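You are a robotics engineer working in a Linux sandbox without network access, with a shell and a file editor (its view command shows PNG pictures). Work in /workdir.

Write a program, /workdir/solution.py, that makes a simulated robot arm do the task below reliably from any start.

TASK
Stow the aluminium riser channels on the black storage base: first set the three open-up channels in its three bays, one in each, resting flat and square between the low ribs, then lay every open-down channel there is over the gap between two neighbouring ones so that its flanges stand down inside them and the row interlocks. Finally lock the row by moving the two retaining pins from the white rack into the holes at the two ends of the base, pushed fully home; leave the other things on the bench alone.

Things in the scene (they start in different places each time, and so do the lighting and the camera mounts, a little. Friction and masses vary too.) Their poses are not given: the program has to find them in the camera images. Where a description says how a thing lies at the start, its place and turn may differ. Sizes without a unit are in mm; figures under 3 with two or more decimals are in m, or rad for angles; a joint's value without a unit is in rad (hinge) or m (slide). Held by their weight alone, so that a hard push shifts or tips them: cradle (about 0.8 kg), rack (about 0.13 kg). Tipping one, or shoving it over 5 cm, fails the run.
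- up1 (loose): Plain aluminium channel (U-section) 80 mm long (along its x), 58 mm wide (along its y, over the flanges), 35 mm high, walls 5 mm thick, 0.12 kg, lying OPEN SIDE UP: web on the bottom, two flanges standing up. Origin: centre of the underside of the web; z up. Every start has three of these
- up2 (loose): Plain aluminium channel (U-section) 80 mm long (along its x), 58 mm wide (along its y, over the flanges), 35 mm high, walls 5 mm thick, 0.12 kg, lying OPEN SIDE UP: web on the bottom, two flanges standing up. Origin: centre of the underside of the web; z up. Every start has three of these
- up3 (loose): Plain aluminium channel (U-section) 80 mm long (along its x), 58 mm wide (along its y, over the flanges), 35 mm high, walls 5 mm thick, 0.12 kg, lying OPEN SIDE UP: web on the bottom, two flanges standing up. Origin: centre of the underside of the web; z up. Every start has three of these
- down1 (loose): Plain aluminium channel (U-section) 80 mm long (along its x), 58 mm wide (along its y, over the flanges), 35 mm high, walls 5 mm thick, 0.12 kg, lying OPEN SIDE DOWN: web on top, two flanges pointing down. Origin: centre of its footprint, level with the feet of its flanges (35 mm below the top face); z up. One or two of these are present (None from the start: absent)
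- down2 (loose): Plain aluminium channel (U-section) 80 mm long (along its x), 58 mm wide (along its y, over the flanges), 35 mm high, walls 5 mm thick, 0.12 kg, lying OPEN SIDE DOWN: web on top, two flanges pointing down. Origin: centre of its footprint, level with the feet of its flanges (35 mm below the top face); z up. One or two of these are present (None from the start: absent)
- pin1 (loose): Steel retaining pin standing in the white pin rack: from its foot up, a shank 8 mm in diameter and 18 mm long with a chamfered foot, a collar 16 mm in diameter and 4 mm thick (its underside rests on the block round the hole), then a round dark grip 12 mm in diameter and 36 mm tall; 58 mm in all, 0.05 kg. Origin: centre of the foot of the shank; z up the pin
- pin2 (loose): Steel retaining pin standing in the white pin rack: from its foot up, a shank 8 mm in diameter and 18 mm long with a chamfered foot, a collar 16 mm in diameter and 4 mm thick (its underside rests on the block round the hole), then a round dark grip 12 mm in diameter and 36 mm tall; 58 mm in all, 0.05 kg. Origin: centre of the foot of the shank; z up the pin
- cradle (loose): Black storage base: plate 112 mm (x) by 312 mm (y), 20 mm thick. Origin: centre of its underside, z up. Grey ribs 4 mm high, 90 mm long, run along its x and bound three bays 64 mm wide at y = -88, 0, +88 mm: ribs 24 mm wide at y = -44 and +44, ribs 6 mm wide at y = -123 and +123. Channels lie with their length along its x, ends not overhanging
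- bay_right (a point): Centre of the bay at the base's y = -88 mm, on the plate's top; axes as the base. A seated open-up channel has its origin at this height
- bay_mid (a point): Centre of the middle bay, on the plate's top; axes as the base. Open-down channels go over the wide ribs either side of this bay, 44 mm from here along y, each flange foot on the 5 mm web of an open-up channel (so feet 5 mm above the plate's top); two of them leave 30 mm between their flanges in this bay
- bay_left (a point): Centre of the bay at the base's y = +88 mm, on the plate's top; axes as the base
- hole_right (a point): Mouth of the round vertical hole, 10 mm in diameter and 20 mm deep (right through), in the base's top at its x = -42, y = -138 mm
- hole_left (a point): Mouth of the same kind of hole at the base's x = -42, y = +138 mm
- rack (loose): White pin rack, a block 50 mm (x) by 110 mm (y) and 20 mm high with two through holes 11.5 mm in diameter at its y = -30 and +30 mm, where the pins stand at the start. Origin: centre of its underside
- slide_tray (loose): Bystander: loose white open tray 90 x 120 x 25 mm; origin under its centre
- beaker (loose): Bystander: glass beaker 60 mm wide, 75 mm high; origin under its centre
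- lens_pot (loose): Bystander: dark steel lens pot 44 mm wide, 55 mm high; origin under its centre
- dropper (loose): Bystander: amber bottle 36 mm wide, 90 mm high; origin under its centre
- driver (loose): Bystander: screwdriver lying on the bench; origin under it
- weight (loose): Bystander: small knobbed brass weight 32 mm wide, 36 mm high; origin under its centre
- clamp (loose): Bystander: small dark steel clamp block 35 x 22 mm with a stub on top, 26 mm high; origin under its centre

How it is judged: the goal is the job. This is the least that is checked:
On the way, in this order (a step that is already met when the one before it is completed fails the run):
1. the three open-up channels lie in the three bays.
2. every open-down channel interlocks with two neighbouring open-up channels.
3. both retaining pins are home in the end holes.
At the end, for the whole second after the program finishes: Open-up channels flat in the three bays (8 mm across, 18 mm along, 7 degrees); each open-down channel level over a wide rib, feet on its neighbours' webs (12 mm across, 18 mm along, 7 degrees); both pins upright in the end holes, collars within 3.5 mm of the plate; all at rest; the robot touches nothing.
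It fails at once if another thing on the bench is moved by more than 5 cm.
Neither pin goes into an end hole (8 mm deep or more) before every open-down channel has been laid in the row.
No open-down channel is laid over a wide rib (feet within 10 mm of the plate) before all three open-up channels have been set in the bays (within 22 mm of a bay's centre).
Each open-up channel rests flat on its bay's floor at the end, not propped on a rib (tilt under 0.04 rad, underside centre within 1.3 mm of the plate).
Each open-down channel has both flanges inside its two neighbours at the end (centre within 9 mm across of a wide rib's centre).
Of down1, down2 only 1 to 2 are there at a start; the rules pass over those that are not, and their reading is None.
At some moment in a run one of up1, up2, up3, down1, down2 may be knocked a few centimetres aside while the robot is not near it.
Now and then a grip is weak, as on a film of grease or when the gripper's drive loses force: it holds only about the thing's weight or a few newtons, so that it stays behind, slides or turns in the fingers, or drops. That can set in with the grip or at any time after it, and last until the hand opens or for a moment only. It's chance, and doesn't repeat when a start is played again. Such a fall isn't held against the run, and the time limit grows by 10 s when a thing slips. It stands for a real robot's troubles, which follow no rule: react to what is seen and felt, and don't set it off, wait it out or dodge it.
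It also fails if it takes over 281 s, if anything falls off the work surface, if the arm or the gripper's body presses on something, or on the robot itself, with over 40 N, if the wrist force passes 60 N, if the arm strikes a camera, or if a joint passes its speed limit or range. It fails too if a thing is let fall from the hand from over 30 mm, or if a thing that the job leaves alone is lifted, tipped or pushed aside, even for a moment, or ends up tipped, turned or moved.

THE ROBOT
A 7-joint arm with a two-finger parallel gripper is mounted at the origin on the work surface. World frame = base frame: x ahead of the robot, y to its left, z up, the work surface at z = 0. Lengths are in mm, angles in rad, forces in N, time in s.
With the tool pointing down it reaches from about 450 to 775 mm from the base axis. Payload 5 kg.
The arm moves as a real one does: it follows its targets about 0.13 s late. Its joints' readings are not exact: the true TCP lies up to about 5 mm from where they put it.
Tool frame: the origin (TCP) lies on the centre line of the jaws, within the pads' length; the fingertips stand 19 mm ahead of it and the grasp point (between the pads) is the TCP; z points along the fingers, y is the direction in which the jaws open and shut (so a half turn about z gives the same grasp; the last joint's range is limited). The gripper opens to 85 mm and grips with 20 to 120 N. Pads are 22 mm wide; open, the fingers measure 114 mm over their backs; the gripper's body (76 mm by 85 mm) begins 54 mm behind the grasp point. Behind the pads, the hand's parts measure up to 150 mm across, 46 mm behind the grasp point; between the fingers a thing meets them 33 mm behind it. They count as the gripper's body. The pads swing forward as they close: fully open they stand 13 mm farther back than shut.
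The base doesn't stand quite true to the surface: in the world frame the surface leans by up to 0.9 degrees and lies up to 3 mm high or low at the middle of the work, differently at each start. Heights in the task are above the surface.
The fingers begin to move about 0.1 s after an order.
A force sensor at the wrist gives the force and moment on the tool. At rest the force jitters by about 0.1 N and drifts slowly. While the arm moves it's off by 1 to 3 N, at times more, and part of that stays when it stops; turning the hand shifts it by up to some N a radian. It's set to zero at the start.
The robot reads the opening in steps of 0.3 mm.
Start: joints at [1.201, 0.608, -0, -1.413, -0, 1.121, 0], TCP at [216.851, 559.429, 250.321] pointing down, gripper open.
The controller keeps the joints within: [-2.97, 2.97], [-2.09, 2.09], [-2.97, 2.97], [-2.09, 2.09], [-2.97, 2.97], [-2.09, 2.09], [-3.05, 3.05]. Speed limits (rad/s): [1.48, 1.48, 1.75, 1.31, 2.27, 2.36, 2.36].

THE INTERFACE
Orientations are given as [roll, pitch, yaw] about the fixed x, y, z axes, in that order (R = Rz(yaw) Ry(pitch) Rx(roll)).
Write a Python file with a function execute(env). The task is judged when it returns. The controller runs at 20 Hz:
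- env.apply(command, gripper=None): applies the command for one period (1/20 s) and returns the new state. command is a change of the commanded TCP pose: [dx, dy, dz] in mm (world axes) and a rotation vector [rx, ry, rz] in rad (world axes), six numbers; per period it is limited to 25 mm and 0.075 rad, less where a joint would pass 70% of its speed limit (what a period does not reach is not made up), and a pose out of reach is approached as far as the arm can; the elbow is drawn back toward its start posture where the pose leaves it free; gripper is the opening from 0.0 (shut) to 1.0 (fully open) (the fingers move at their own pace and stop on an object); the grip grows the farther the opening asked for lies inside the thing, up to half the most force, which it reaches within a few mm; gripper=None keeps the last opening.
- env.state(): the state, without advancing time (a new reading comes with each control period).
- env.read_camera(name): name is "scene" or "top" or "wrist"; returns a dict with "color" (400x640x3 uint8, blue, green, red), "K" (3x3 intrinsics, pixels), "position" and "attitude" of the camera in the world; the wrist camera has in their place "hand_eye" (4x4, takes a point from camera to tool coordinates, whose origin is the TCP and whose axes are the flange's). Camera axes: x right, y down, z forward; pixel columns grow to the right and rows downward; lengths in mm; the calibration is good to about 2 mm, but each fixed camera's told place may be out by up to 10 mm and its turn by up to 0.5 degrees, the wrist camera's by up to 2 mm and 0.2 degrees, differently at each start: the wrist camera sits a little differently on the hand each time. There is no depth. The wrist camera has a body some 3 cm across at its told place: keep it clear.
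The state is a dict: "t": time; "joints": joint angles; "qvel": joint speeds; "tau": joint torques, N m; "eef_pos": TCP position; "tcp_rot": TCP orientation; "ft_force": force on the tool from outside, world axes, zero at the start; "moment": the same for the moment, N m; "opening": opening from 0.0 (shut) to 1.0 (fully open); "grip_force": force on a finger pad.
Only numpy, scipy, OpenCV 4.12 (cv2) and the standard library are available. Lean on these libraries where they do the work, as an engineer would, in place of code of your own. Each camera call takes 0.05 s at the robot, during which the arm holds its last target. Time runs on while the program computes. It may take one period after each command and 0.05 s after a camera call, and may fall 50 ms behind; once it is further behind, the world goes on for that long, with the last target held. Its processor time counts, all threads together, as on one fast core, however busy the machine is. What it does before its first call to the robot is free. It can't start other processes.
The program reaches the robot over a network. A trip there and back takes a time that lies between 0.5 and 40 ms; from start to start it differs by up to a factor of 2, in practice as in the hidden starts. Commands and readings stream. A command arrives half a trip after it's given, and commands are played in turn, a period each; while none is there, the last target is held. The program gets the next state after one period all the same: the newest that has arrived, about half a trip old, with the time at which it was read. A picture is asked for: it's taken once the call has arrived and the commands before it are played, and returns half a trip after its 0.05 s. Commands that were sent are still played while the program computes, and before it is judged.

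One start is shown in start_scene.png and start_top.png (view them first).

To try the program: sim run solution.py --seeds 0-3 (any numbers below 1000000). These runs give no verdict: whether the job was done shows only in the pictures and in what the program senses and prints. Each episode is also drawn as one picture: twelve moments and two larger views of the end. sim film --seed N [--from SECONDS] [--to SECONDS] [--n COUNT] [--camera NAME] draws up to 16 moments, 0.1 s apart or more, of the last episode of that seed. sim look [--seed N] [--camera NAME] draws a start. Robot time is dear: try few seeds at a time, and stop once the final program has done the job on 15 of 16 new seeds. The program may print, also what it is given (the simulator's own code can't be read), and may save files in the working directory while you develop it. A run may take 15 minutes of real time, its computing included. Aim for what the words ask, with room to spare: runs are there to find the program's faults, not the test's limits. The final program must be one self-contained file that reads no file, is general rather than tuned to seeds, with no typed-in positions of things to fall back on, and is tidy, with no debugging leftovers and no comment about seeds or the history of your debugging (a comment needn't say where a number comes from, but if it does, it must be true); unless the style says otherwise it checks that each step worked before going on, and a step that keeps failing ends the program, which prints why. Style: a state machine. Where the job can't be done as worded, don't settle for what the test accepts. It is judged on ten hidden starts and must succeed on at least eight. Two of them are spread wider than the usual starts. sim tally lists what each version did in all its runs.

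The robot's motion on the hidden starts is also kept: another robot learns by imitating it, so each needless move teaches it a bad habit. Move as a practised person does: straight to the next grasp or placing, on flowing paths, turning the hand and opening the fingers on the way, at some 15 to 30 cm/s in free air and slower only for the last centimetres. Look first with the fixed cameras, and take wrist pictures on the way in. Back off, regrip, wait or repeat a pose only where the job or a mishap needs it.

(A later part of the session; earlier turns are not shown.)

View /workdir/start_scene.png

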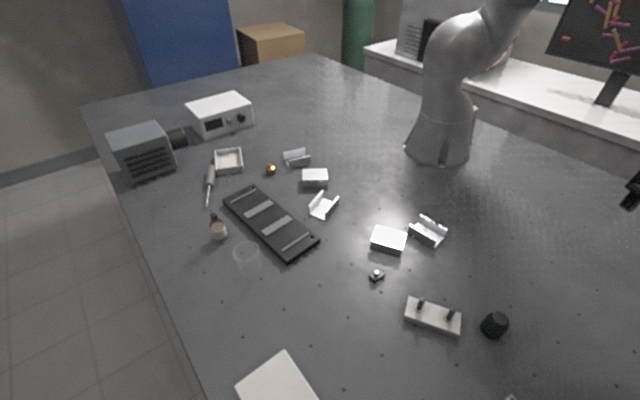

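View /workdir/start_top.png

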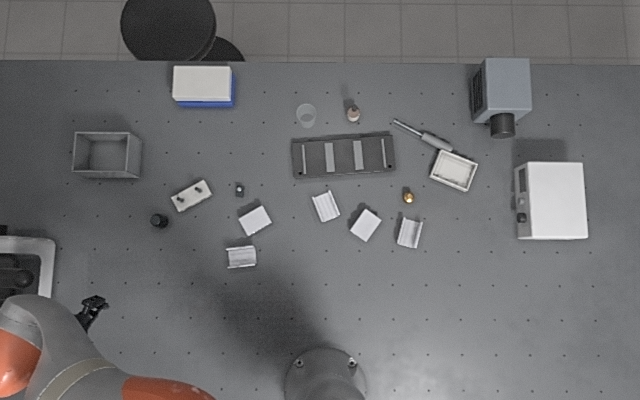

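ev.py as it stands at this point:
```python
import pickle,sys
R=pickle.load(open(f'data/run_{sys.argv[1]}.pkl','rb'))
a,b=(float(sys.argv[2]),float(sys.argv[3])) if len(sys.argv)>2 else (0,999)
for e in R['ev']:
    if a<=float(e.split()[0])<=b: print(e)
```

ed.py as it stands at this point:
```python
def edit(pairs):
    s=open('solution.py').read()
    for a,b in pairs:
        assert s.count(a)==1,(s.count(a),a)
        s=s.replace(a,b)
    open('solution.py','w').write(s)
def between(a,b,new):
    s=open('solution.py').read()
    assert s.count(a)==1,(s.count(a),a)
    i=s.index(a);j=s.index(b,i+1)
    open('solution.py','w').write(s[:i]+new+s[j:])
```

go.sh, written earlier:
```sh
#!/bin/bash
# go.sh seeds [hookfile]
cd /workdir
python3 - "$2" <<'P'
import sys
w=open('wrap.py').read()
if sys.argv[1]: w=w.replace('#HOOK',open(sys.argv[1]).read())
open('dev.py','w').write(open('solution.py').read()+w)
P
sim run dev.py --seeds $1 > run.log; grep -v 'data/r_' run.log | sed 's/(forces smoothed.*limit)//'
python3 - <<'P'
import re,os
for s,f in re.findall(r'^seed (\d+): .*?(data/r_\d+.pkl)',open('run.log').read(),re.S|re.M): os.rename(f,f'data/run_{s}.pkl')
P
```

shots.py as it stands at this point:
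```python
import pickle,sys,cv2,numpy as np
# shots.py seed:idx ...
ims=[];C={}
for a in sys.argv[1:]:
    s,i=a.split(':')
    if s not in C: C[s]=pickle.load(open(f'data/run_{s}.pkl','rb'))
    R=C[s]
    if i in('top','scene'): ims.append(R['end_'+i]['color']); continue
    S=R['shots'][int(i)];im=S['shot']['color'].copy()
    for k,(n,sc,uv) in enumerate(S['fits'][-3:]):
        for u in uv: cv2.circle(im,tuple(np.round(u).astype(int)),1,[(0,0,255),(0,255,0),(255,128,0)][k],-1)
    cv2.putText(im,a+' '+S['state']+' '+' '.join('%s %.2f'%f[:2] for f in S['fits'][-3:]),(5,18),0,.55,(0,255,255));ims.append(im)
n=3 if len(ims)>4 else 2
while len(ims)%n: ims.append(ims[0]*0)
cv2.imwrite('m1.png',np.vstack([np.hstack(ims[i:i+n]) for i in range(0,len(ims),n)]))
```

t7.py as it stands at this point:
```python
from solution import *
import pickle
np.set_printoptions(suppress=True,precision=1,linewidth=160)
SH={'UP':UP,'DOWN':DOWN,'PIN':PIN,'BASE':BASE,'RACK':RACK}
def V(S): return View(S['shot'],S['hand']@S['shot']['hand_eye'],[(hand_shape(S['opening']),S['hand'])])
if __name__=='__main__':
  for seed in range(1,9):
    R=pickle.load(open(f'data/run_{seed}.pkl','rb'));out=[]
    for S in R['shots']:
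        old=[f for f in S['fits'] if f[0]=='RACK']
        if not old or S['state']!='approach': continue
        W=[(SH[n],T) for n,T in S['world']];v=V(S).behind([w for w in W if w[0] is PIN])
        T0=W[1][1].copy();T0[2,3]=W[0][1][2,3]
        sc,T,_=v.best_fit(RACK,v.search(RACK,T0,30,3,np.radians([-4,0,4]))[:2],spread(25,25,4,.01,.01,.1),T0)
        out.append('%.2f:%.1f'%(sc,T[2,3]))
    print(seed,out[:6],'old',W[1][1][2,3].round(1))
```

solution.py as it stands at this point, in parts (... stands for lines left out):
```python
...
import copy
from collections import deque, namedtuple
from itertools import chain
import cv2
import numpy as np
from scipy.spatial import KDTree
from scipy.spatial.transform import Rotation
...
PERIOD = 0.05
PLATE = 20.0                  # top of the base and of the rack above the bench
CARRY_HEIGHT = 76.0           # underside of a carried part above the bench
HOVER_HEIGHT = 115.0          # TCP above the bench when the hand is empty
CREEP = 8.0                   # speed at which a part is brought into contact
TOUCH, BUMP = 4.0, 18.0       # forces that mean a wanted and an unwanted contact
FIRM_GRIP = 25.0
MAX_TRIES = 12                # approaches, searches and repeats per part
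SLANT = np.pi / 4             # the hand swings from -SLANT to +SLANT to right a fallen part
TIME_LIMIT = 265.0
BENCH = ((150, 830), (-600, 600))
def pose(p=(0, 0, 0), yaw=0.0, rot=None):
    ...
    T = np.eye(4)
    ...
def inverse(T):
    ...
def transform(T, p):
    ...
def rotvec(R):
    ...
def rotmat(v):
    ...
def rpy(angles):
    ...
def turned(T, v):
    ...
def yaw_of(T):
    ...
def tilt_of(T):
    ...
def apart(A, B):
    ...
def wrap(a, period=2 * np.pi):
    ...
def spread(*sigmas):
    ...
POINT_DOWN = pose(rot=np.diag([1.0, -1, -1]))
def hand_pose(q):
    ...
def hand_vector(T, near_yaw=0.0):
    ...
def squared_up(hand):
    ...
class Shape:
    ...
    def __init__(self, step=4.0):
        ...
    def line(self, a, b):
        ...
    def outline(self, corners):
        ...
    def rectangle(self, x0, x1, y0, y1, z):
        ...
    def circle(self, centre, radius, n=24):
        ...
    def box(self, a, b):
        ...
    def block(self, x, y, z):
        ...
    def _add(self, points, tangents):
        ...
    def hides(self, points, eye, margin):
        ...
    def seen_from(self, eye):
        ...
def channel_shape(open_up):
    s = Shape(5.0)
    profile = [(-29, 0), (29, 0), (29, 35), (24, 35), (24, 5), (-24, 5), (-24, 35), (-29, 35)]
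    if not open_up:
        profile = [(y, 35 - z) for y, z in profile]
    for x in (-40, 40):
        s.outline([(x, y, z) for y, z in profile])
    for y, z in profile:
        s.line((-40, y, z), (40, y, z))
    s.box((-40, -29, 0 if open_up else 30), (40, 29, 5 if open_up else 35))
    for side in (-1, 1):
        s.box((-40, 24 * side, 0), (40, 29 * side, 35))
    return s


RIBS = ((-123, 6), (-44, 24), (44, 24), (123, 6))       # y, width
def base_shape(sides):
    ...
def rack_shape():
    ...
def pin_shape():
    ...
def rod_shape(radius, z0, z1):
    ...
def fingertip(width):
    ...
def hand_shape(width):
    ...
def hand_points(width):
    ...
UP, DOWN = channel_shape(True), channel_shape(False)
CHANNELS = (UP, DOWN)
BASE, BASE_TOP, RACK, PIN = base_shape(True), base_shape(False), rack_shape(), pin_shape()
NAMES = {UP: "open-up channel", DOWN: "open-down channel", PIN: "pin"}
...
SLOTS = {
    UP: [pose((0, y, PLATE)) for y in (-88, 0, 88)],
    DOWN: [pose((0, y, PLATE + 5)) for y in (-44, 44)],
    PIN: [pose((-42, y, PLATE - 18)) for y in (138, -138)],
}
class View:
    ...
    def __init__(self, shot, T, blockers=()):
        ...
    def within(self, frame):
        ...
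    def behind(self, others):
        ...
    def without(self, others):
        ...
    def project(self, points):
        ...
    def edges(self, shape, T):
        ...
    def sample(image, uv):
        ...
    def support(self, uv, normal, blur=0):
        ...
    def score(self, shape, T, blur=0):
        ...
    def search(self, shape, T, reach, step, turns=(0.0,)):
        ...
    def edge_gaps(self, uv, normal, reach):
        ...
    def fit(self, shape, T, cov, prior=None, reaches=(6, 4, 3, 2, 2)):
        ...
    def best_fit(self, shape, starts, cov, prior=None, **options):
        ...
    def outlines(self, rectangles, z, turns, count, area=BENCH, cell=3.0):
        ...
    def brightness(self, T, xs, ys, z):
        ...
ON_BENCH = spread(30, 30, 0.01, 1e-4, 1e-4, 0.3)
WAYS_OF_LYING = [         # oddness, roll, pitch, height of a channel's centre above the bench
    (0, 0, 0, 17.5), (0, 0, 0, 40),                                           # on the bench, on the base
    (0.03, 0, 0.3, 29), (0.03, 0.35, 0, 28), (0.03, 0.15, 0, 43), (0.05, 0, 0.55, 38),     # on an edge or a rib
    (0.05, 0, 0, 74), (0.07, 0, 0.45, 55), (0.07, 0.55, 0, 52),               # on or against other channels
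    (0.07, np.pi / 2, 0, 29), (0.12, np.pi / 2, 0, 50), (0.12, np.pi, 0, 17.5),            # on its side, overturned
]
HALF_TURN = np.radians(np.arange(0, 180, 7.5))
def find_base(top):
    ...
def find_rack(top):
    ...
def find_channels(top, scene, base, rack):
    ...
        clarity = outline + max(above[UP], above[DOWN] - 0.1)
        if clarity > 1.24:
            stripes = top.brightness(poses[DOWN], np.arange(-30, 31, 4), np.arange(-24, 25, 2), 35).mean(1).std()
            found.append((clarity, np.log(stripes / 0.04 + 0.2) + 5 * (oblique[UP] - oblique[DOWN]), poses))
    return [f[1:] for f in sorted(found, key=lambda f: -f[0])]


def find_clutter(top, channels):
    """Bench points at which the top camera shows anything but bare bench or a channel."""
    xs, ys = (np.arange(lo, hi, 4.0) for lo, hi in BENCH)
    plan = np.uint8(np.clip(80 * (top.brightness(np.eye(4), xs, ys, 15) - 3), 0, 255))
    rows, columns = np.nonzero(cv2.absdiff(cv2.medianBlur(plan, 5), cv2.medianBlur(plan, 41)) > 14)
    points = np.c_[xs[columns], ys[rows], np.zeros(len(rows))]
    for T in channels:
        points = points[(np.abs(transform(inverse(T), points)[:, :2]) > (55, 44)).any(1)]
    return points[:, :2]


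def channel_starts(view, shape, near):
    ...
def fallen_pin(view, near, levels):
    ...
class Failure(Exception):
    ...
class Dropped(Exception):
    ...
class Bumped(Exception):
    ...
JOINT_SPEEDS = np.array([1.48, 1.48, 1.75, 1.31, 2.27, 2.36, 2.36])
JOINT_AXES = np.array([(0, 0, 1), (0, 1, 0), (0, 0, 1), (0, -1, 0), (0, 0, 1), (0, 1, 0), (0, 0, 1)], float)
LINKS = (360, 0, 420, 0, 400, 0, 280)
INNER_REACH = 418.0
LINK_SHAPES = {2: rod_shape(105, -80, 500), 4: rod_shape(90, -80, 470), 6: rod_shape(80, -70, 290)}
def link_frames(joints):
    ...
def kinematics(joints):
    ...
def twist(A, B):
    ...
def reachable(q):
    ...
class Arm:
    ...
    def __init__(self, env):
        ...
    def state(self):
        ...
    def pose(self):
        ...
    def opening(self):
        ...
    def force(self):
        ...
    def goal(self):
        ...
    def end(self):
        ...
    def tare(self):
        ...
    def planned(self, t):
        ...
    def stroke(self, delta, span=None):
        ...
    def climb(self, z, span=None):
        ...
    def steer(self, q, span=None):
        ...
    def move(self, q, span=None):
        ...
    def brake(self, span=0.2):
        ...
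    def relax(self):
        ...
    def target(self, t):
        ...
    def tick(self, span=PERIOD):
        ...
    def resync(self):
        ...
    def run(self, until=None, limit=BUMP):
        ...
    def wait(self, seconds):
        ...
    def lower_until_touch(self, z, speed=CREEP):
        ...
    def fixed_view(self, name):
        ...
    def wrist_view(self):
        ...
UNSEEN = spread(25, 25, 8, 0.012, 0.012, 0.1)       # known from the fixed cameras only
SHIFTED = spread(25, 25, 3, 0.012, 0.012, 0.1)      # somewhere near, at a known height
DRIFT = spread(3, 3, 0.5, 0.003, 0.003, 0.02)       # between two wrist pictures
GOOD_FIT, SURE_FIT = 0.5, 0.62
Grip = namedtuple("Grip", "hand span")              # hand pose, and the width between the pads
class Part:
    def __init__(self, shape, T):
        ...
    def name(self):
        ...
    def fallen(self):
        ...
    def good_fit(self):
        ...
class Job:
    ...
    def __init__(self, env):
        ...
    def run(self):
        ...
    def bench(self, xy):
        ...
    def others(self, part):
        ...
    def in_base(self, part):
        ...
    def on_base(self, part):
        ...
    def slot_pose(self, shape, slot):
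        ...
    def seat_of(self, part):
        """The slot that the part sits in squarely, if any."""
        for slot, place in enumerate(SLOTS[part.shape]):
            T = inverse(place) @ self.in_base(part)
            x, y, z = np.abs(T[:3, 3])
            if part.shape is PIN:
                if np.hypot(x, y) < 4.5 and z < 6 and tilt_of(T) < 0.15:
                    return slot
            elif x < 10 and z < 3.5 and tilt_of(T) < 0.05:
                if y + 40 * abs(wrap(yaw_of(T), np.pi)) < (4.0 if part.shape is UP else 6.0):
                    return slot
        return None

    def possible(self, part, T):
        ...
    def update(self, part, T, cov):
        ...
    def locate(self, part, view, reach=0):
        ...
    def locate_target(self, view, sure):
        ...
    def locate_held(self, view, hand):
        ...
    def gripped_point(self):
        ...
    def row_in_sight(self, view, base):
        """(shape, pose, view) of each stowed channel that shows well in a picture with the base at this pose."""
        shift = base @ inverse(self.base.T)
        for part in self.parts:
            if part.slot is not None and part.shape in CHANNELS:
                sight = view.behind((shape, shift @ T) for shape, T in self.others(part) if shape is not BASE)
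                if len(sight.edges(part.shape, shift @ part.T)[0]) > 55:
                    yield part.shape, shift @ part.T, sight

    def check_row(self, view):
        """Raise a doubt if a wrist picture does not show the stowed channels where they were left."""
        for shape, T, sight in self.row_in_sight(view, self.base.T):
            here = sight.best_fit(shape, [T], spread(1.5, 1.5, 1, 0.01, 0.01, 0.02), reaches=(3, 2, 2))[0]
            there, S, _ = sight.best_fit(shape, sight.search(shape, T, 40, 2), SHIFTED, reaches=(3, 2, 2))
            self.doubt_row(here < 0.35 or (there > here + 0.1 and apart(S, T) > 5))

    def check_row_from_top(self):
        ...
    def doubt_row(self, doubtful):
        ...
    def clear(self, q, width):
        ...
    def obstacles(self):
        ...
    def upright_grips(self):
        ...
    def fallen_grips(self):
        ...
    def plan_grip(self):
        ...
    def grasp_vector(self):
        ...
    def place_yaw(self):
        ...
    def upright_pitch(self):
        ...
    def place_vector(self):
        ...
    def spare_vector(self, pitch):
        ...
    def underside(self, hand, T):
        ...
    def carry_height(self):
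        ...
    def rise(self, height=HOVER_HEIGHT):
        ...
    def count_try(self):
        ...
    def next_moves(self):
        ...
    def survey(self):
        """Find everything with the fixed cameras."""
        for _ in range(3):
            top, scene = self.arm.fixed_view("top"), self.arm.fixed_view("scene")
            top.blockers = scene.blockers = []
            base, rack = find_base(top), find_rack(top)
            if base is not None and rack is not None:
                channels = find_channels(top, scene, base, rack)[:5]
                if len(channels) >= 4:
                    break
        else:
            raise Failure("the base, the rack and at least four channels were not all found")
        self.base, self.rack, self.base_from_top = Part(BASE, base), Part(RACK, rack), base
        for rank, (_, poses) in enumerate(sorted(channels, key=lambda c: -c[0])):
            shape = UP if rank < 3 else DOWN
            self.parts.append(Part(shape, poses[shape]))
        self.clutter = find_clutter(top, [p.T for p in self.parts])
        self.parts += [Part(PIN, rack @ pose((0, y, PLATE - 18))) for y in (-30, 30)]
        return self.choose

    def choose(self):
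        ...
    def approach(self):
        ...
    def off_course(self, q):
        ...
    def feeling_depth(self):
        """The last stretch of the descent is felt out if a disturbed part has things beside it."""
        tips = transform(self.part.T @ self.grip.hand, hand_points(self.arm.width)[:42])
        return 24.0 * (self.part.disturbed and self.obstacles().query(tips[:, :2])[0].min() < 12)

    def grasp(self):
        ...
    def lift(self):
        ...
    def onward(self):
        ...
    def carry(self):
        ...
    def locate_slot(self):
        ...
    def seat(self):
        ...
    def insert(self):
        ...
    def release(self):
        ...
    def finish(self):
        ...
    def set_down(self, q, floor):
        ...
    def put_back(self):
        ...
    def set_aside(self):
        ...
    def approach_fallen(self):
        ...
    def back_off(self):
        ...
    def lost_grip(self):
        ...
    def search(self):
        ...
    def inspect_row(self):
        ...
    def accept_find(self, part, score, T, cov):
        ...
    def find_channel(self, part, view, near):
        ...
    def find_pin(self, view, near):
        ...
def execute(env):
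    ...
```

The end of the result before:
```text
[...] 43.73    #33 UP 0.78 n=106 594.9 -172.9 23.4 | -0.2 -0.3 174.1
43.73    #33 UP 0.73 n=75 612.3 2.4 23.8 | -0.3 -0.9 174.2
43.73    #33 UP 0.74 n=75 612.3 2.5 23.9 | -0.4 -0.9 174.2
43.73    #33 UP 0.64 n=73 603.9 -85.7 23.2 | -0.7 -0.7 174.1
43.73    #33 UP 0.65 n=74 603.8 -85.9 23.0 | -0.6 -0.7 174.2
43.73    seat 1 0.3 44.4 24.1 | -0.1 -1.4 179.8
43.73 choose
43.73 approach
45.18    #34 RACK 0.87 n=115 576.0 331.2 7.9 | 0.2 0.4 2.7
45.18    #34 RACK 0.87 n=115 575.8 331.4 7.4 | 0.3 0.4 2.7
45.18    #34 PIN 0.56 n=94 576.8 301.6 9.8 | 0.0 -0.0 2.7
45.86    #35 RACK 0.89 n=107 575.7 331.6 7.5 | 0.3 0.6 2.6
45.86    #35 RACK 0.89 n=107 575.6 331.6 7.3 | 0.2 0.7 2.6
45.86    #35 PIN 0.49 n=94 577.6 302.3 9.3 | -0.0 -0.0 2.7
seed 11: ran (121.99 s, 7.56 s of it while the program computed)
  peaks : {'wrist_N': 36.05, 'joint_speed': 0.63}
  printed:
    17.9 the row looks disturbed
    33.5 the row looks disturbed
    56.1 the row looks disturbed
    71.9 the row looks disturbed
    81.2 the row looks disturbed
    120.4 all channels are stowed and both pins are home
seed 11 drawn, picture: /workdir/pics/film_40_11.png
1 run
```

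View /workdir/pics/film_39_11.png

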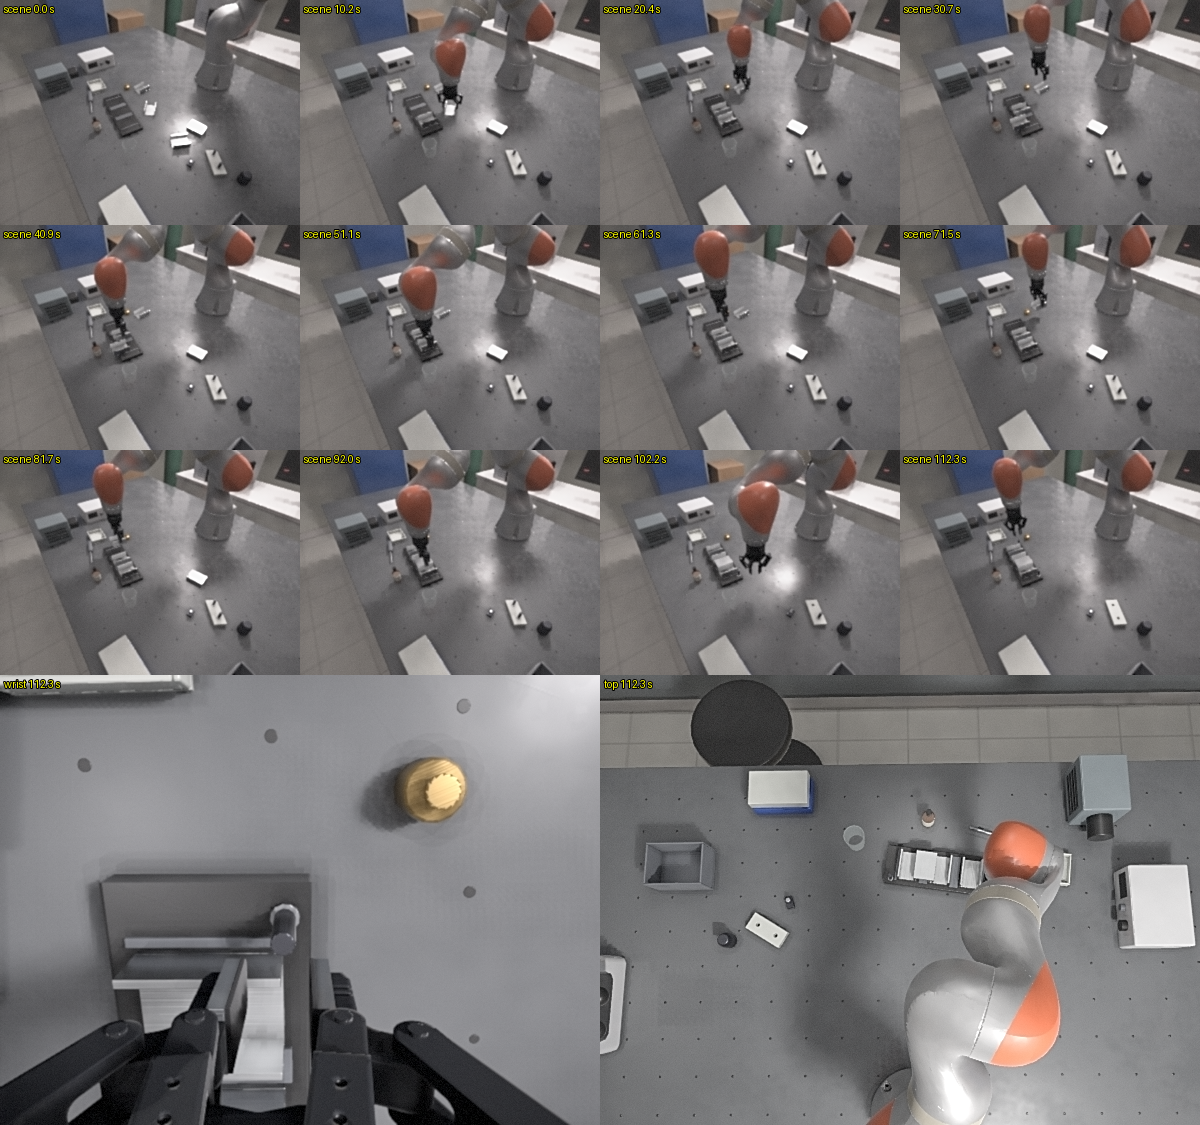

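```bash
cd /workdir; python3 ev.py 11 15 84 | cut -c1-80 | grep -v "held\|choose" | awk '!/#/ || /BASE/ || $1==17.88 || 1' | awk '{k=$1 $2 $3; if($2 ~ /#/){c[k]++; if(c[k]>2) next} print}' | head -150
```

```text
15.12    #13 UP 0.64 n=65 450.1 -190.1 -1.6 | -0.0 0.0 6.3
15.12    #13 UP 0.64 n=65 450.1 -190.1 -1.6 | -0.0 0.0 6.3
15.78    #14 UP 0.83 n=148 453.4 -193.7 -1.6 | -0.1 -0.1 6.9
15.78    #14 UP 0.83 n=148 453.4 -193.8 -1.8 | -0.2 0.0 7.0
16.41 grasp
16.41    #15 UP 0.47 n=175 666.0 3.9 21.6 | -0.3 -0.7 172.1
16.41    #15 UP 0.47 n=175 666.0 3.9 21.6 | -0.3 -0.7 172.1
16.84 lift
17.24 carry
17.89    #16 BASE 0.55 n=89 668.3 -75.5 0.4 | -0.4 -0.4 -7.8
17.89    #16 UP 0.45 n=56 667.5 -74.4 21.6 | -0.1 0.4 -7.8
17.89    #16 UP 0.65 n=44 669.7 -57.9 21.4 | -0.1 0.3 -7.9
17.89 !! the row looks disturbed
17.89 put_back
20.70    lower True dz=-21.9 F=[-5.1  1.9 32.9]
20.70 release
21.40    #18 UP 0.80 n=157 453.5 -194.0 0.0 | -0.2 0.4 7.1
21.40    seat None -196.7 -146.4 -0.0 | 0.3 0.6 14.9
21.40 inspect_row
23.01    #19 BASE 0.81 n=242 668.3 -75.3 0.7 | -0.3 -0.5 -8.1
23.01    #19 BASE 0.83 n=295 667.7 -75.2 0.4 | -0.3 -0.7 -8.1
23.01    #19 UP 0.74 n=169 679.8 10.0 22.3 | 1.5 0.8 172.2
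23.01    #19 UP 0.50 n=168 680.2 12.9 21.9 | 2.8 -0.0 174.1
23.01    seat 2 -0.4 85.9 22.1 | 1.1 0.3 -179.7
23.01    seat None -0.6 -2.4 21.3 | -3.3 0.2 0.5
23.01 approach
23.81    #20 UP 0.78 n=151 667.0 -77.9 22.1 | -4.2 -0.4 -7.7
23.81    #20 UP 0.79 n=151 666.9 -77.8 21.9 | -3.9 -0.3 -7.7
24.23    #21 UP 0.78 n=158 667.5 -78.0 21.9 | -4.3 -0.5 -7.7
24.23    #21 UP 0.78 n=158 667.5 -77.9 21.5 | -4.2 -0.4 -7.6
26.44    lower False dz=0.0 F=[-0.6 -0.2  0.9]
26.44 grasp
27.24 lift
27.74 carry
27.84    #22 BASE 0.74 n=224 666.8 -75.4 1.4 | -0.3 -0.6 -7.8
27.84    #22 UP 0.70 n=129 678.8 9.6 23.3 | 1.3 0.7 172.8
27.84    #22 UP 0.67 n=131 679.7 9.0 24.4 | 1.4 0.8 172.4
28.31    #23 BASE 0.74 n=216 666.9 -75.0 0.4 | -0.3 -0.5 -7.9
28.76 seat
29.31    lower True dz=-0.3 F=[-3.1  0.2 13.8]
29.31 release
29.96    #24 UP 0.75 n=162 666.7 -75.0 21.6 | -0.1 0.3 -7.6
29.96    #24 BASE 0.69 n=228 666.8 -75.6 1.2 | -0.4 -0.5 -7.8
29.96    #24 UP 0.63 n=120 678.6 9.8 22.6 | 1.6 0.7 172.9
29.96    seat 1 0.0 0.4 20.4 | 0.4 0.9 0.2
29.96 approach
30.87    #25 UP 0.63 n=62 453.0 -189.3 -0.0 | -0.1 0.4 6.8
30.87    #25 UP 0.65 n=63 452.8 -189.4 -0.1 | -0.2 0.4 5.1
31.52    #26 UP 0.83 n=148 454.2 -194.3 -0.5 | -0.2 0.2 6.9
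31.52    #26 UP 0.83 n=148 453.8 -194.3 -1.6 | -0.2 0.3 7.0
32.08 grasp
32.08    #27 UP 0.39 n=152 660.8 6.5 22.1 | 1.1 0.3 170.8
32.08    #27 UP 0.52 n=172 705.6 5.2 22.1 | 1.1 0.3 171.4
32.42 lift
32.83 carry
33.48    #28 BASE 0.57 n=92 668.2 -75.6 1.0 | -0.4 -0.5 -7.8
33.48    #28 UP 0.39 n=61 667.6 -75.3 21.4 | 0.1 0.2 -7.5
33.48    #28 UP 0.63 n=46 670.0 -57.4 21.4 | -0.0 0.3 -7.5
33.48 !! the row looks disturbed
33.48 put_back
36.38    lower True dz=-22.7 F=[-4.4  2.  31.6]
36.38 release
37.09    #30 UP 0.79 n=156 453.6 -194.5 -0.0 | -0.2 0.5 7.2
37.09    seat None -196.4 -147.1 -0.2 | 0.3 0.9 15.0
37.09 inspect_row
38.69    #31 BASE 0.77 n=233 668.2 -75.2 0.9 | -0.4 -0.6 -8.0
38.69    #31 BASE 0.74 n=287 667.8 -75.2 0.6 | -0.3 -0.7 -8.2
38.69    #31 UP 0.68 n=142 718.6 9.1 21.0 | -0.3 0.7 171.8
38.69    #31 UP 0.41 n=140 718.7 9.8 22.8 | 4.0 0.6 171.7
38.69    seat None 38.3 90.4 20.3 | -0.7 0.1 179.8
38.69    seat None -0.3 -2.1 21.1 | -3.1 0.3 0.4
38.69 approach
39.23    #32 UP 0.79 n=152 667.5 -77.5 22.0 | -4.1 -0.4 -7.7
39.23    #32 UP 0.79 n=151 667.5 -77.4 21.9 | -3.8 -0.3 -7.7
39.58    #33 UP 0.77 n=158 667.7 -77.5 21.9 | -4.2 -0.4 -7.6
39.58    #33 UP 0.78 n=158 667.7 -77.5 21.9 | -4.2 -0.4 -7.6
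41.73    lower False dz=0.0 F=[-1.1 -0.4  1.1]
41.73 grasp
42.52 lift
43.02 carry
43.13    #34 BASE 0.76 n=222 667.2 -75.2 1.3 | -0.4 -0.6 -8.1
43.13    #34 BASE 0.76 n=222 667.2 -75.2 1.4 | -0.3 -0.7 -8.1
43.61    #35 BASE 0.76 n=222 667.4 -75.2 0.5 | -0.4 -0.6 -8.1
43.61    #35 BASE 0.77 n=222 667.4 -75.2 0.3 | -0.3 -0.8 -8.1
44.15 seat
44.70    lower True dz=-0.4 F=[-2.2  0.6  9.2]
44.70 release
45.36    #36 UP 0.75 n=160 667.1 -75.2 21.5 | -0.1 0.5 -7.9
45.36    #36 BASE 0.71 n=226 667.1 -75.4 1.3 | -0.4 -0.7 -8.0
45.36    seat 1 0.3 0.1 20.3 | 0.3 1.2 0.1
45.36 approach
45.66    #37 UP 0.63 n=169 719.0 10.0 22.6 | -1.1 0.9 171.7
45.66    #37 UP 0.63 n=169 719.0 9.6 22.9 | -0.5 0.8 171.7
46.27    #38 UP 0.71 n=158 718.7 9.6 21.8 | -1.0 0.9 171.9
46.27    #38 UP 0.73 n=158 718.4 9.6 20.9 | -0.9 0.8 171.8
48.43    lower False dz=0.0 F=[-0.6 -0.3  0.2]
48.43 grasp
49.23 lift
49.78 carry
49.88    #39 BASE 0.80 n=89 667.4 -75.1 1.3 | -0.5 -0.8 -8.0
49.88    #39 UP 0.72 n=90 667.0 -75.7 21.8 | -0.3 0.2 -7.8
49.88    #39 UP 0.72 n=90 666.9 -75.9 21.7 | -0.4 0.2 -7.6
50.57    #40 BASE 0.70 n=141 666.8 -74.5 0.7 | -0.5 -0.7 -8.0
51.02 seat
51.52    lower True dz=0.1 F=[-2.9 -0.3 13.1]
51.52 release
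52.17    #41 UP 0.74 n=162 678.7 12.8 21.6 | -0.0 -0.2 172.2
52.17    #41 BASE 0.61 n=153 666.4 -75.3 0.9 | -0.5 -0.6 -8.0
52.17    #41 UP 0.65 n=130 666.6 -75.6 21.6 | -0.4 0.6 -8.0
52.17    seat 2 0.0 88.7 21.5 | -0.6 -0.8 -179.7
52.17 approach
53.38    #42 UP 0.63 n=106 452.4 -196.3 0.0 | 0.0 0.4 7.3
53.38    #42 UP 0.63 n=103 452.4 -197.0 -0.3 | -0.3 0.5 8.4
54.04    #43 UP 0.83 n=150 454.4 -195.0 -0.5 | -0.1 0.3 7.0
54.04    #43 UP 0.82 n=150 454.1 -195.0 -1.6 | -0.1 0.4 7.0
54.65 grasp
54.65    #44 UP 0.35 n=194 668.0 17.0 21.5 | -0.6 -0.8 171.0
54.65    #44 UP 0.35 n=194 668.0 17.0 21.5 | -0.6 -0.8 171.0
55.01 lift
55.41 carry
56.06    #45 BASE 0.59 n=90 668.4 -75.7 0.7 | -0.5 -0.6 -7.9
56.06    #45 BASE 0.58 n=90 668.4 -75.6 0.3 | -0.5 -0.6 -7.9
56.06    #45 UP 0.40 n=58 668.0 -75.6 20.9 | -0.1 0.4 -7.9
56.06    #45 UP 0.65 n=45 670.5 -57.3 21.0 | -0.2 0.4 -8.1
56.06 !! the row looks disturbed
56.06 put_back
59.06    lower True dz=-22.5 F=[-4.9  1.6 32.6]
59.06 release
59.76    #47 UP 0.79 n=157 454.1 -195.3 0.0 | -0.2 0.4 7.1
59.76    seat None -195.8 -148.0 0.2 | 0.4 0.8 15.1
59.76 inspect_row
61.37    #48 BASE 0.82 n=295 667.8 -75.1 0.5 | -0.4 -0.7 -8.2
61.37    #48 BASE 0.82 n=295 667.9 -75.2 0.5 | -0.3 -0.8 -8.2
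61.37    #48 UP 0.74 n=169 679.8 12.8 20.1 | -0.5 0.4 172.0
61.37    #48 UP 0.49 n=168 680.3 14.4 21.4 | 2.2 0.0 173.8
61.37    seat 2 -0.3 88.0 20.6 | -0.2 -0.3 -179.9
61.37    seat None 0.5 -2.2 21.1 | -3.2 0.6 0.1
61.37 approach
62.00    #49 UP 0.80 n=151 667.5 -77.7 22.1 | -4.2 -0.2 -8.1
62.00    #49 UP 0.80 n=151 667.5 -77.6 22.1 | -3.9 -0.1 -8.1
62.41    #50 UP 0.77 n=158 668.0 -77.8 22.1 | -4.2 -0.3 -8.1
62.41    #50 UP 0.77 n=158 668.0 -77.8 21.9 | -4.2 -0.3 -8.0
64.56    lower False dz=0.0 F=[-0.6 -0.1  0.5]
64.56 grasp
65.36 lift
65.86 carry
65.97    #51 BASE 0.77 n=224 666.9 -75.3 1.2 | -0.3 -0.7 -7.9
65.97    #51 BASE 0.77 n=224 666.9 -75.3 1.5 | -0.3 -0.6 -7.9
65.97    #51 UP 0.71 n=129 678.8 11.9 21.4 | 0.3 0.5 172.3
65.97    #51 UP 0.71 n=129 678.9 11.8 21.5 | 0.3 0.6 172.3
```

```bash
cd /workdir; cat > zoom.py <<'E'
import pickle,sys,cv2,numpy as np
# zoom.py seed:shot:fit ...
ims=[]
for a in sys.argv[1:]:
    s,i,k=map(int,a.split(':'));S=pickle.load(open(f'data/run_{s}.pkl','rb'))['shots'][i]
    n,sc,uv=S['fits'][k];c=((uv.min(0)+uv.max(0))/2).astype(int)+100
    im=cv2.resize(cv2.copyMakeBorder(S['shot']['color'],100,100,100,100,0)[c[1]-100:c[1]+100,c[0]-80:c[0]+80],None,fx=3,fy=3,interpolation=cv2.INTER_CUBIC);raw=im.copy()
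    for u in uv: cv2.circle(im,tuple(np.round((u+100-c+(80,100)+.5)*3-.5).astype(int)),1,(0,0,255),-1)
    cv2.putText(im,'%s %s %.2f'%(a,n,sc),(5,18),0,.55,(0,255,255));ims.append(np.vstack([raw,im]))
cv2.imwrite('m1.png',np.hstack(ims))
E
python3 zoom.py 11:21:0 11:24:0 11:20:0 9:42:6
```

View /workdir/m1.png

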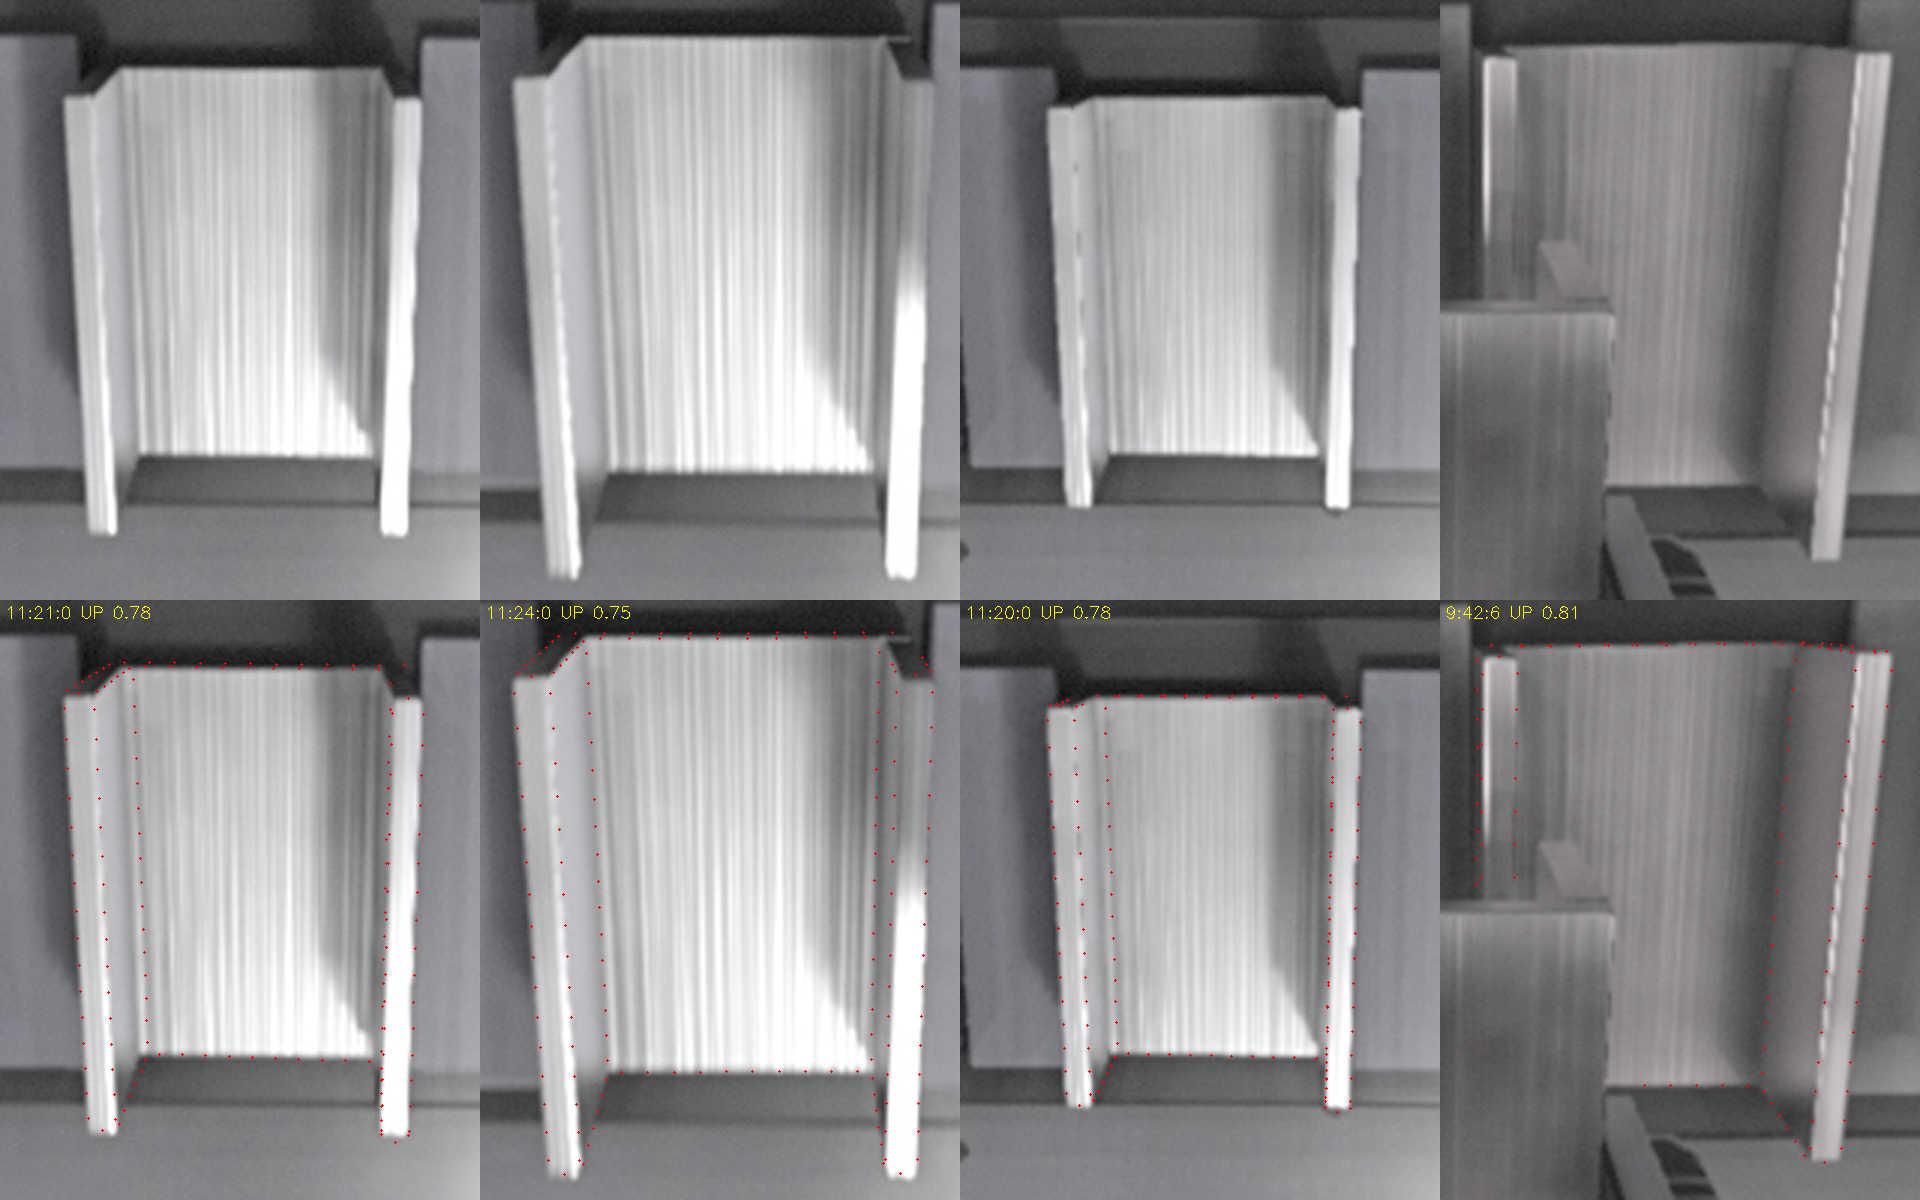

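```bash
cd /workdir; python3 - <<'E'
from ed import *
edit([("""        s.line((-40, y, z), (40, y, z))
""","""        if z in (0, 35):          # the inner corners do not show against the brushed finish
            s.line((-40, y, z), (40, y, z))
"""),
("""            here = sight.best_fit(shape, [T], spread(1.5, 1.5, 1, 0.01, 0.01, 0.02), reaches=(3, 2, 2))[0]
            there, S, _ = sight.best_fit(shape, sight.search(shape, T, 40, 2), SHIFTED, reaches=(3, 2, 2))
            self.doubt_row(here < 0.35 or (there > here + 0.1 and apart(S, T) > 5))
""","""            here = sight.best_fit(shape, [T], spread(1.5, 1.5, 1, 0.01, 0.01, 0.02), reaches=(3, 2, 2))[0]
            there, S, _ = sight.best_fit(shape, sight.search(shape, T, 40, 2), SHIFTED, reaches=(3, 2, 2))
            elsewhere = apart(S, T) > 4 and len(sight.edges(shape, S)[0]) > 60
            self.doubt_row(here < 0.3 or (elsewhere and there > here + 0.12))
"""),("[0]) > 55:","[0]) > 60:")])
E
cat > t9.py <<'E'
from t7 import *
import sys
for seed in map(int,sys.argv[1:]):
    R=pickle.load(open(f'data/run_{seed}.pkl','rb'));o=[];ins=[]
    for i,S in enumerate(R['shots']):
        if 'row' not in S and S['state']!='inspect_row':continue
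        if S['name']!='wrist':continue
        if 'row' in S:
            b,parts,T,bl=S['row'];blk=[]
            for bx,cy,To in bl:
                h=Shape();h.boxes=bx;h.cylinders=cy;blk.append((h,To))
            v=View(S['shot'],T,blk);P=[(SH[n],sl,T) for n,sl,T in parts]
        else:
            v=V(S);P=[(SH[n],1,T) for n,T in S['world'][2:]];b=S['world'][0][1]
        for k,(h,sl,T) in enumerate(P):
            if h is PIN or sl is None or apart(T,b)>130:continue
            w=v.behind([(a,c) for j,(a,_,c) in enumerate(P) if j!=k]);n=len(w.edges(h,T)[0])
            if n<=60: continue
            T=min([b@x for x in SLOTS[h]],key=lambda x:apart(x,T))
            if 'row' in S:
                here=w.best_fit(h,[T],spread(1.5,1.5,1,.01,.01,.02),reaches=(3,2,2))[0]
                th,Q,_=w.best_fit(h,w.search(h,T,40,2),SHIFTED,reaches=(3,2,2))
                el=apart(Q,T)>4 and len(w.edges(h,Q)[0])>60
                o.append((here,(th-here)*el,i,n))
            else:
                sc,Q,_=w.best_fit(h,[T@pose((0,y,0)) for y in(-4,0,4)],spread(25,25,2.5,.04,.03,.1),reaches=(8,6,4,3,2,2));L=inverse(T)@Q
                ins.append('%.2f y%.1f r%.1f'%(sc,L[1,3],np.degrees(rotvec(L[:3,:3])[0])))
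    print(seed,len(o),'low',[(round(a,2),i,n) for a,d,i,n in sorted(o)[:4]],'diff',[(round(d,2),i,n) for a,d,i,n in sorted(o,key=lambda x:-x[1])[:3]]);print('   ',ins)
E
python3 t9.py 7 8 9 10 11
```

```text
7 9 low [(0.44, 22, 74), (0.44, 18, 105), (0.44, 44, 141), (0.52, 24, 64)] diff [(np.float64(0.0), 12, 107), (np.float64(0.0), 18, 105), (np.float64(-0.0), 22, 82)]
    ['0.68 y-0.7 r-0.1', '0.20 y-3.2 r-0.3', '0.73 y-4.7 r0.1', '0.74 y-0.1 r-0.7']
8 7 low [(0.64, 25, 88), (0.65, 25, 64), (0.67, 23, 89), (0.72, 18, 112)] diff [(np.float64(-0.0), 12, 107), (np.float64(0.0), 18, 112), (np.float64(0.0), 23, 89)]
    []
9 13 low [(0.2, 42, 104), (0.58, 12, 105), (0.59, 18, 106), (0.6, 10, 81)] diff [(np.float64(-0.0), 10, 81), (np.float64(0.0), 12, 105), (np.float64(0.0), 18, 106)]
    ['0.75 y-1.5 r-0.6', '0.72 y-0.1 r0.1', '0.77 y1.8 r-0.5', '0.41 y4.8 r-0.4']
10 13 low [(0.61, 46, 61), (0.62, 31, 126), (0.63, 43, 66), (0.63, 10, 101)] diff [(np.float64(-0.0), 12, 109), (np.float64(-0.0), 16, 93), (np.float64(0.0), 18, 112)]
    ['0.76 y-0.1 r-0.6', '0.14 y-2.0 r-0.1', '0.83 y0.3 r-0.1']
11 15 low [(0.48, 89, 91), (0.54, 77, 92), (0.55, 79, 68), (0.6, 89, 95)] diff [(np.float64(-0.0), 12, 106), (np.float64(0.0), 22, 112), (np.float64(0.0), 24, 105)]
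    ['0.75 y-0.7 r-0.2', '0.82 y-0.3 r-0.3', '0.13 y-1.4 r0.8', '0.83 y-0.0 r-0.3', '0.79 y1.2 r1.0', '0.83 y-0.1 r-0.2', '0.79 y0.9 r0.8', '0.82 y-0.1 r-0.2', '0.74 y1.1 r0.9', '0.83 y-0.0 r-0.1']
```

```bash
cd /workdir; python3 - <<'E'
from ed import *
edit([("z < 3.5 and tilt_of(T) < 0.05","z < 3.5 and tilt_of(T) < 0.035"),
("""        return 24.0 * (self.part.disturbed and self.obstacles().query(tips[:, :2])[0].min() < 12)""",
"""        crowded = self.part.bumps or KDTree(self.clutter).query(tips[:, :2])[0].min() < 15
        return 24.0 if self.part.disturbed and crowded else 0.0"""),
("if a disturbed part has things beside it","if a disturbed part may have strange things beside it"),
("def find_clutter(top, channels):","def find_clutter(top, base, channels):"),
("anything but bare bench or a channel","anything but bare bench, the base or a channel"),
("""    for T in channels:
        points = points[(np.abs(transform(inverse(T), points)[:, :2]) > (55, 44)).any(1)]""","""    for T, half_size in [(base, (72, 172))] + [(T, (55, 44)) for T in channels]:
        points = points[(np.abs(transform(inverse(T), points)[:, :2]) > half_size).any(1)]"""),
("find_clutter(top, [p.T","find_clutter(top, base, [p.T"),
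])
E
cat > h_pin.py <<'E'
# drop each pin once in mid-carry; channels are left where they are only if SKIP
import random
random.seed(time.time_ns())
_st={'at':None,'n':0,'done':set()}
_c=Job.carry
def _carry(s):
    if s.part.shape in DROP and id(s.part) not in _st['done']:
        _st['done'].add(id(s.part))
        d=s.place_vector()-s.arm.goal
        _st['at']=s.arm.state['t']+random.uniform(.2,1.0)*max(np.linalg.norm(d[:3])/190,.9*abs(d[5])**.5,abs(d[5])/.85)
    return _c(s)
Job.carry=_carry
_ap=_Env.apply
def _apply(s,c,g=None):
    t=_J[0].arm.state['t']
    if _st['at'] and t>_st['at']:
        _st['n']+=1
        if _st['n']==1: print('INJECT drop'); _st['e']=_J[0].arm.empty_below
        if _st['n']<=4: g=(_J[0].grip.span+3)/85
        else: _st['at']=None; _st['n']=0
    return _ap(s,c,g)
_Env.apply=_apply
E
(echo "DROP=(PIN,)"; cat h_pin.py) > hook1.py; (echo "DROP=(UP,DOWN)"; cat h_pin.py) > hook2.py; ./go.sh 12-13 hook1.py;  ./go.sh 14-15 hook2.py
```

```text
seed 12: ran (63.85 s, 5.11 s of it while the program computed)
  peaks : {'wrist_N': 47.37, 'joint_speed': 0.59}
  printed:
    20.1 the row looks disturbed
    60.7 INJECT drop
    61.1 the pin slipped out of the fingers
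    Traceback (most recent call last):
      File "/workdir/dev.py", line 1545, in execute
        try: _J[0].run()
             ~~~~~~~~~^^
      File "/workdir/dev.py", line 778, in run
        state = state()
      File "/workdir/dev.py", line 1510, in g
        _J[1]=n; _ev(n); return f(s)
                                ~^^^
      File "/workdir/dev.py", line 1115, in choose
        if self.plan_grip():
           ~~~~~~~~~~~~~~^^
      File "/workdir/dev.py", line 994, in plan_grip
        grips = self.fallen_grips() if part.fallen else self.upright_grips()
                ~~~~~~~~~~~~~~~~~^^
      File "/workdir/dev.py", line 988, in fallen_grips
        options = [q] * (roomy and reachable(q)) + [np.r_[level, 0, 0, bearing + wrap(yaw - bearing, np.pi)]]
                  ~~~~^~~~~~~~~~~~~~~~~~~~~~~~~~
    TypeError: can't multiply sequence by non-int of type 'numpy.bool'
    
seed 13: ran (41.86 s, 3.12 s of it while the program computed)
  peaks : {'wrist_N': 27.91, 'joint_speed': 0.58}
  printed:
    32.1 INJECT drop
    32.6 the pin slipped out of the fingers
    38.3 INJECT drop
    38.8 the pin slipped out of the fingers
    Traceback (most recent call last):
      File "/workdir/dev.py", line 1545, in execute
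        try: _J[0].run()
             ~~~~~~~~~^^
      File "/workdir/dev.py", line 778, in run
        state = state()
      File "/workdir/dev.py", line 1510, in g
        _J[1]=n; _ev(n); return f(s)
                                ~^^^
      File "/workdir/dev.py", line 1115, in choose
        if self.plan_grip():
           ~~~~~~~~~~~~~~^^
      File "/workdir/dev.py", line 994, in plan_grip
        grips = self.fallen_grips() if part.fallen else self.upright_grips()
                ~~~~~~~~~~~~~~~~~^^
      File "/workdir/dev.py", line 988, in fallen_grips
        options = [q] * (roomy and reachable(q)) + [np.r_[level, 0, 0, bearing + wrap(yaw - bearing, np.pi)]]
                  ~~~~^~~~~~~~~~~~~~~~~~~~~~~~~~
    TypeError: can't multiply sequence by non-int of type 'numpy.bool'
    
seed 12 drawn, picture: /workdir/pics/film_42_12.png
seed 13 drawn, picture: /workdir/pics/film_42_13.png
2 run
seed 14: ran (53.42 s, 12.07 s of it while the program computed)
  peaks : {'wrist_N': 19.99, 'joint_speed': 0.62}
  printed:
    4.5 INJECT drop
    4.9 the open-up channel slipped out of the fingers
    17.8 INJECT drop
    18.1 the open-up channel is not lined up with its place
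    18.2 the open-up channel slipped out of the fingers
    23.3 INJECT drop
    23.9 the open-up channel slipped out of the fingers
    36.3 INJECT drop
    36.9 the open-down channel slipped out of the fingers
    38.0 the row looks disturbed
    48.6 no firm hold on the open-down channel
    Traceback (most recent call last):
      File "/workdir/dev.py", line 1545, in execute
        try: _J[0].run()
             ~~~~~~~~~^^
      File "/workdir/dev.py", line 778, in run
        state = state()
      File "/workdir/dev.py", line 1510, in g
        _J[1]=n; _ev(n); return f(s)
                                ~^^^
      File "/workdir/dev.py", line 1115, in choose
        if self.plan_grip():
           ~~~~~~~~~~~~~~^^
      File "/workdir/dev.py", line 994, in plan_grip
        grips = self.fallen_grips() if part.fallen else self.upright_grips()
                ~~~~~~~~~~~~~~~~~^^
      File "/workdir/dev.py", line 988, in fallen_grips
        options = [q] * (roomy and reachable(q)) + [np.r_[level, 0, 0, bearing + wrap(yaw - bearing, np.pi)]]
                  ~~~~^~~~~~~~~~~~~~~~~~~~~~~~~~
    TypeError: can't multiply sequence by non-int of type 'numpy.bool'
    
seed 15: ran (36.01 s, 6.79 s of it while the program computed)
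  peaks : {'wrist_N': 19.88, 'joint_speed': 0.61}
  printed:
    6.2 INJECT drop
    6.8 the open-up channel slipped out of the fingers
    18.1 INJECT drop
    18.5 the open-up channel slipped out of the fingers
    30.6 INJECT drop
    31.0 the open-up channel slipped out of the fingers
    Traceback (most recent call last):
      File "/workdir/dev.py", line 1545, in execute
        try: _J[0].run()
             ~~~~~~~~~^^
      File "/workdir/dev.py", line 778, in run
        state = state()
      File "/workdir/dev.py", line 1510, in g
        _J[1]=n; _ev(n); return f(s)
                                ~^^^
      File "/workdir/dev.py", line 1115, in choose
        if self.plan_grip():
           ~~~~~~~~~~~~~~^^
      File "/workdir/dev.py", line 994, in plan_grip
        grips = self.fallen_grips() if part.fallen else self.upright_grips()
                ~~~~~~~~~~~~~~~~~^^
      File "/workdir/dev.py", line 988, in fallen_grips
        options = [q] * (roomy and reachable(q)) + [np.r_[level, 0, 0, bearing + wrap(yaw - bearing, np.pi)]]
                  ~~~~^~~~~~~~~~~~~~~~~~~~~~~~~~
    TypeError: can't multiply sequence by non-int of type 'numpy.bool'
    
seed 14 drawn, picture: /workdir/pics/film_44_14.png
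seed 15 drawn, picture: /workdir/pics/film_44_15.png
2 run
```

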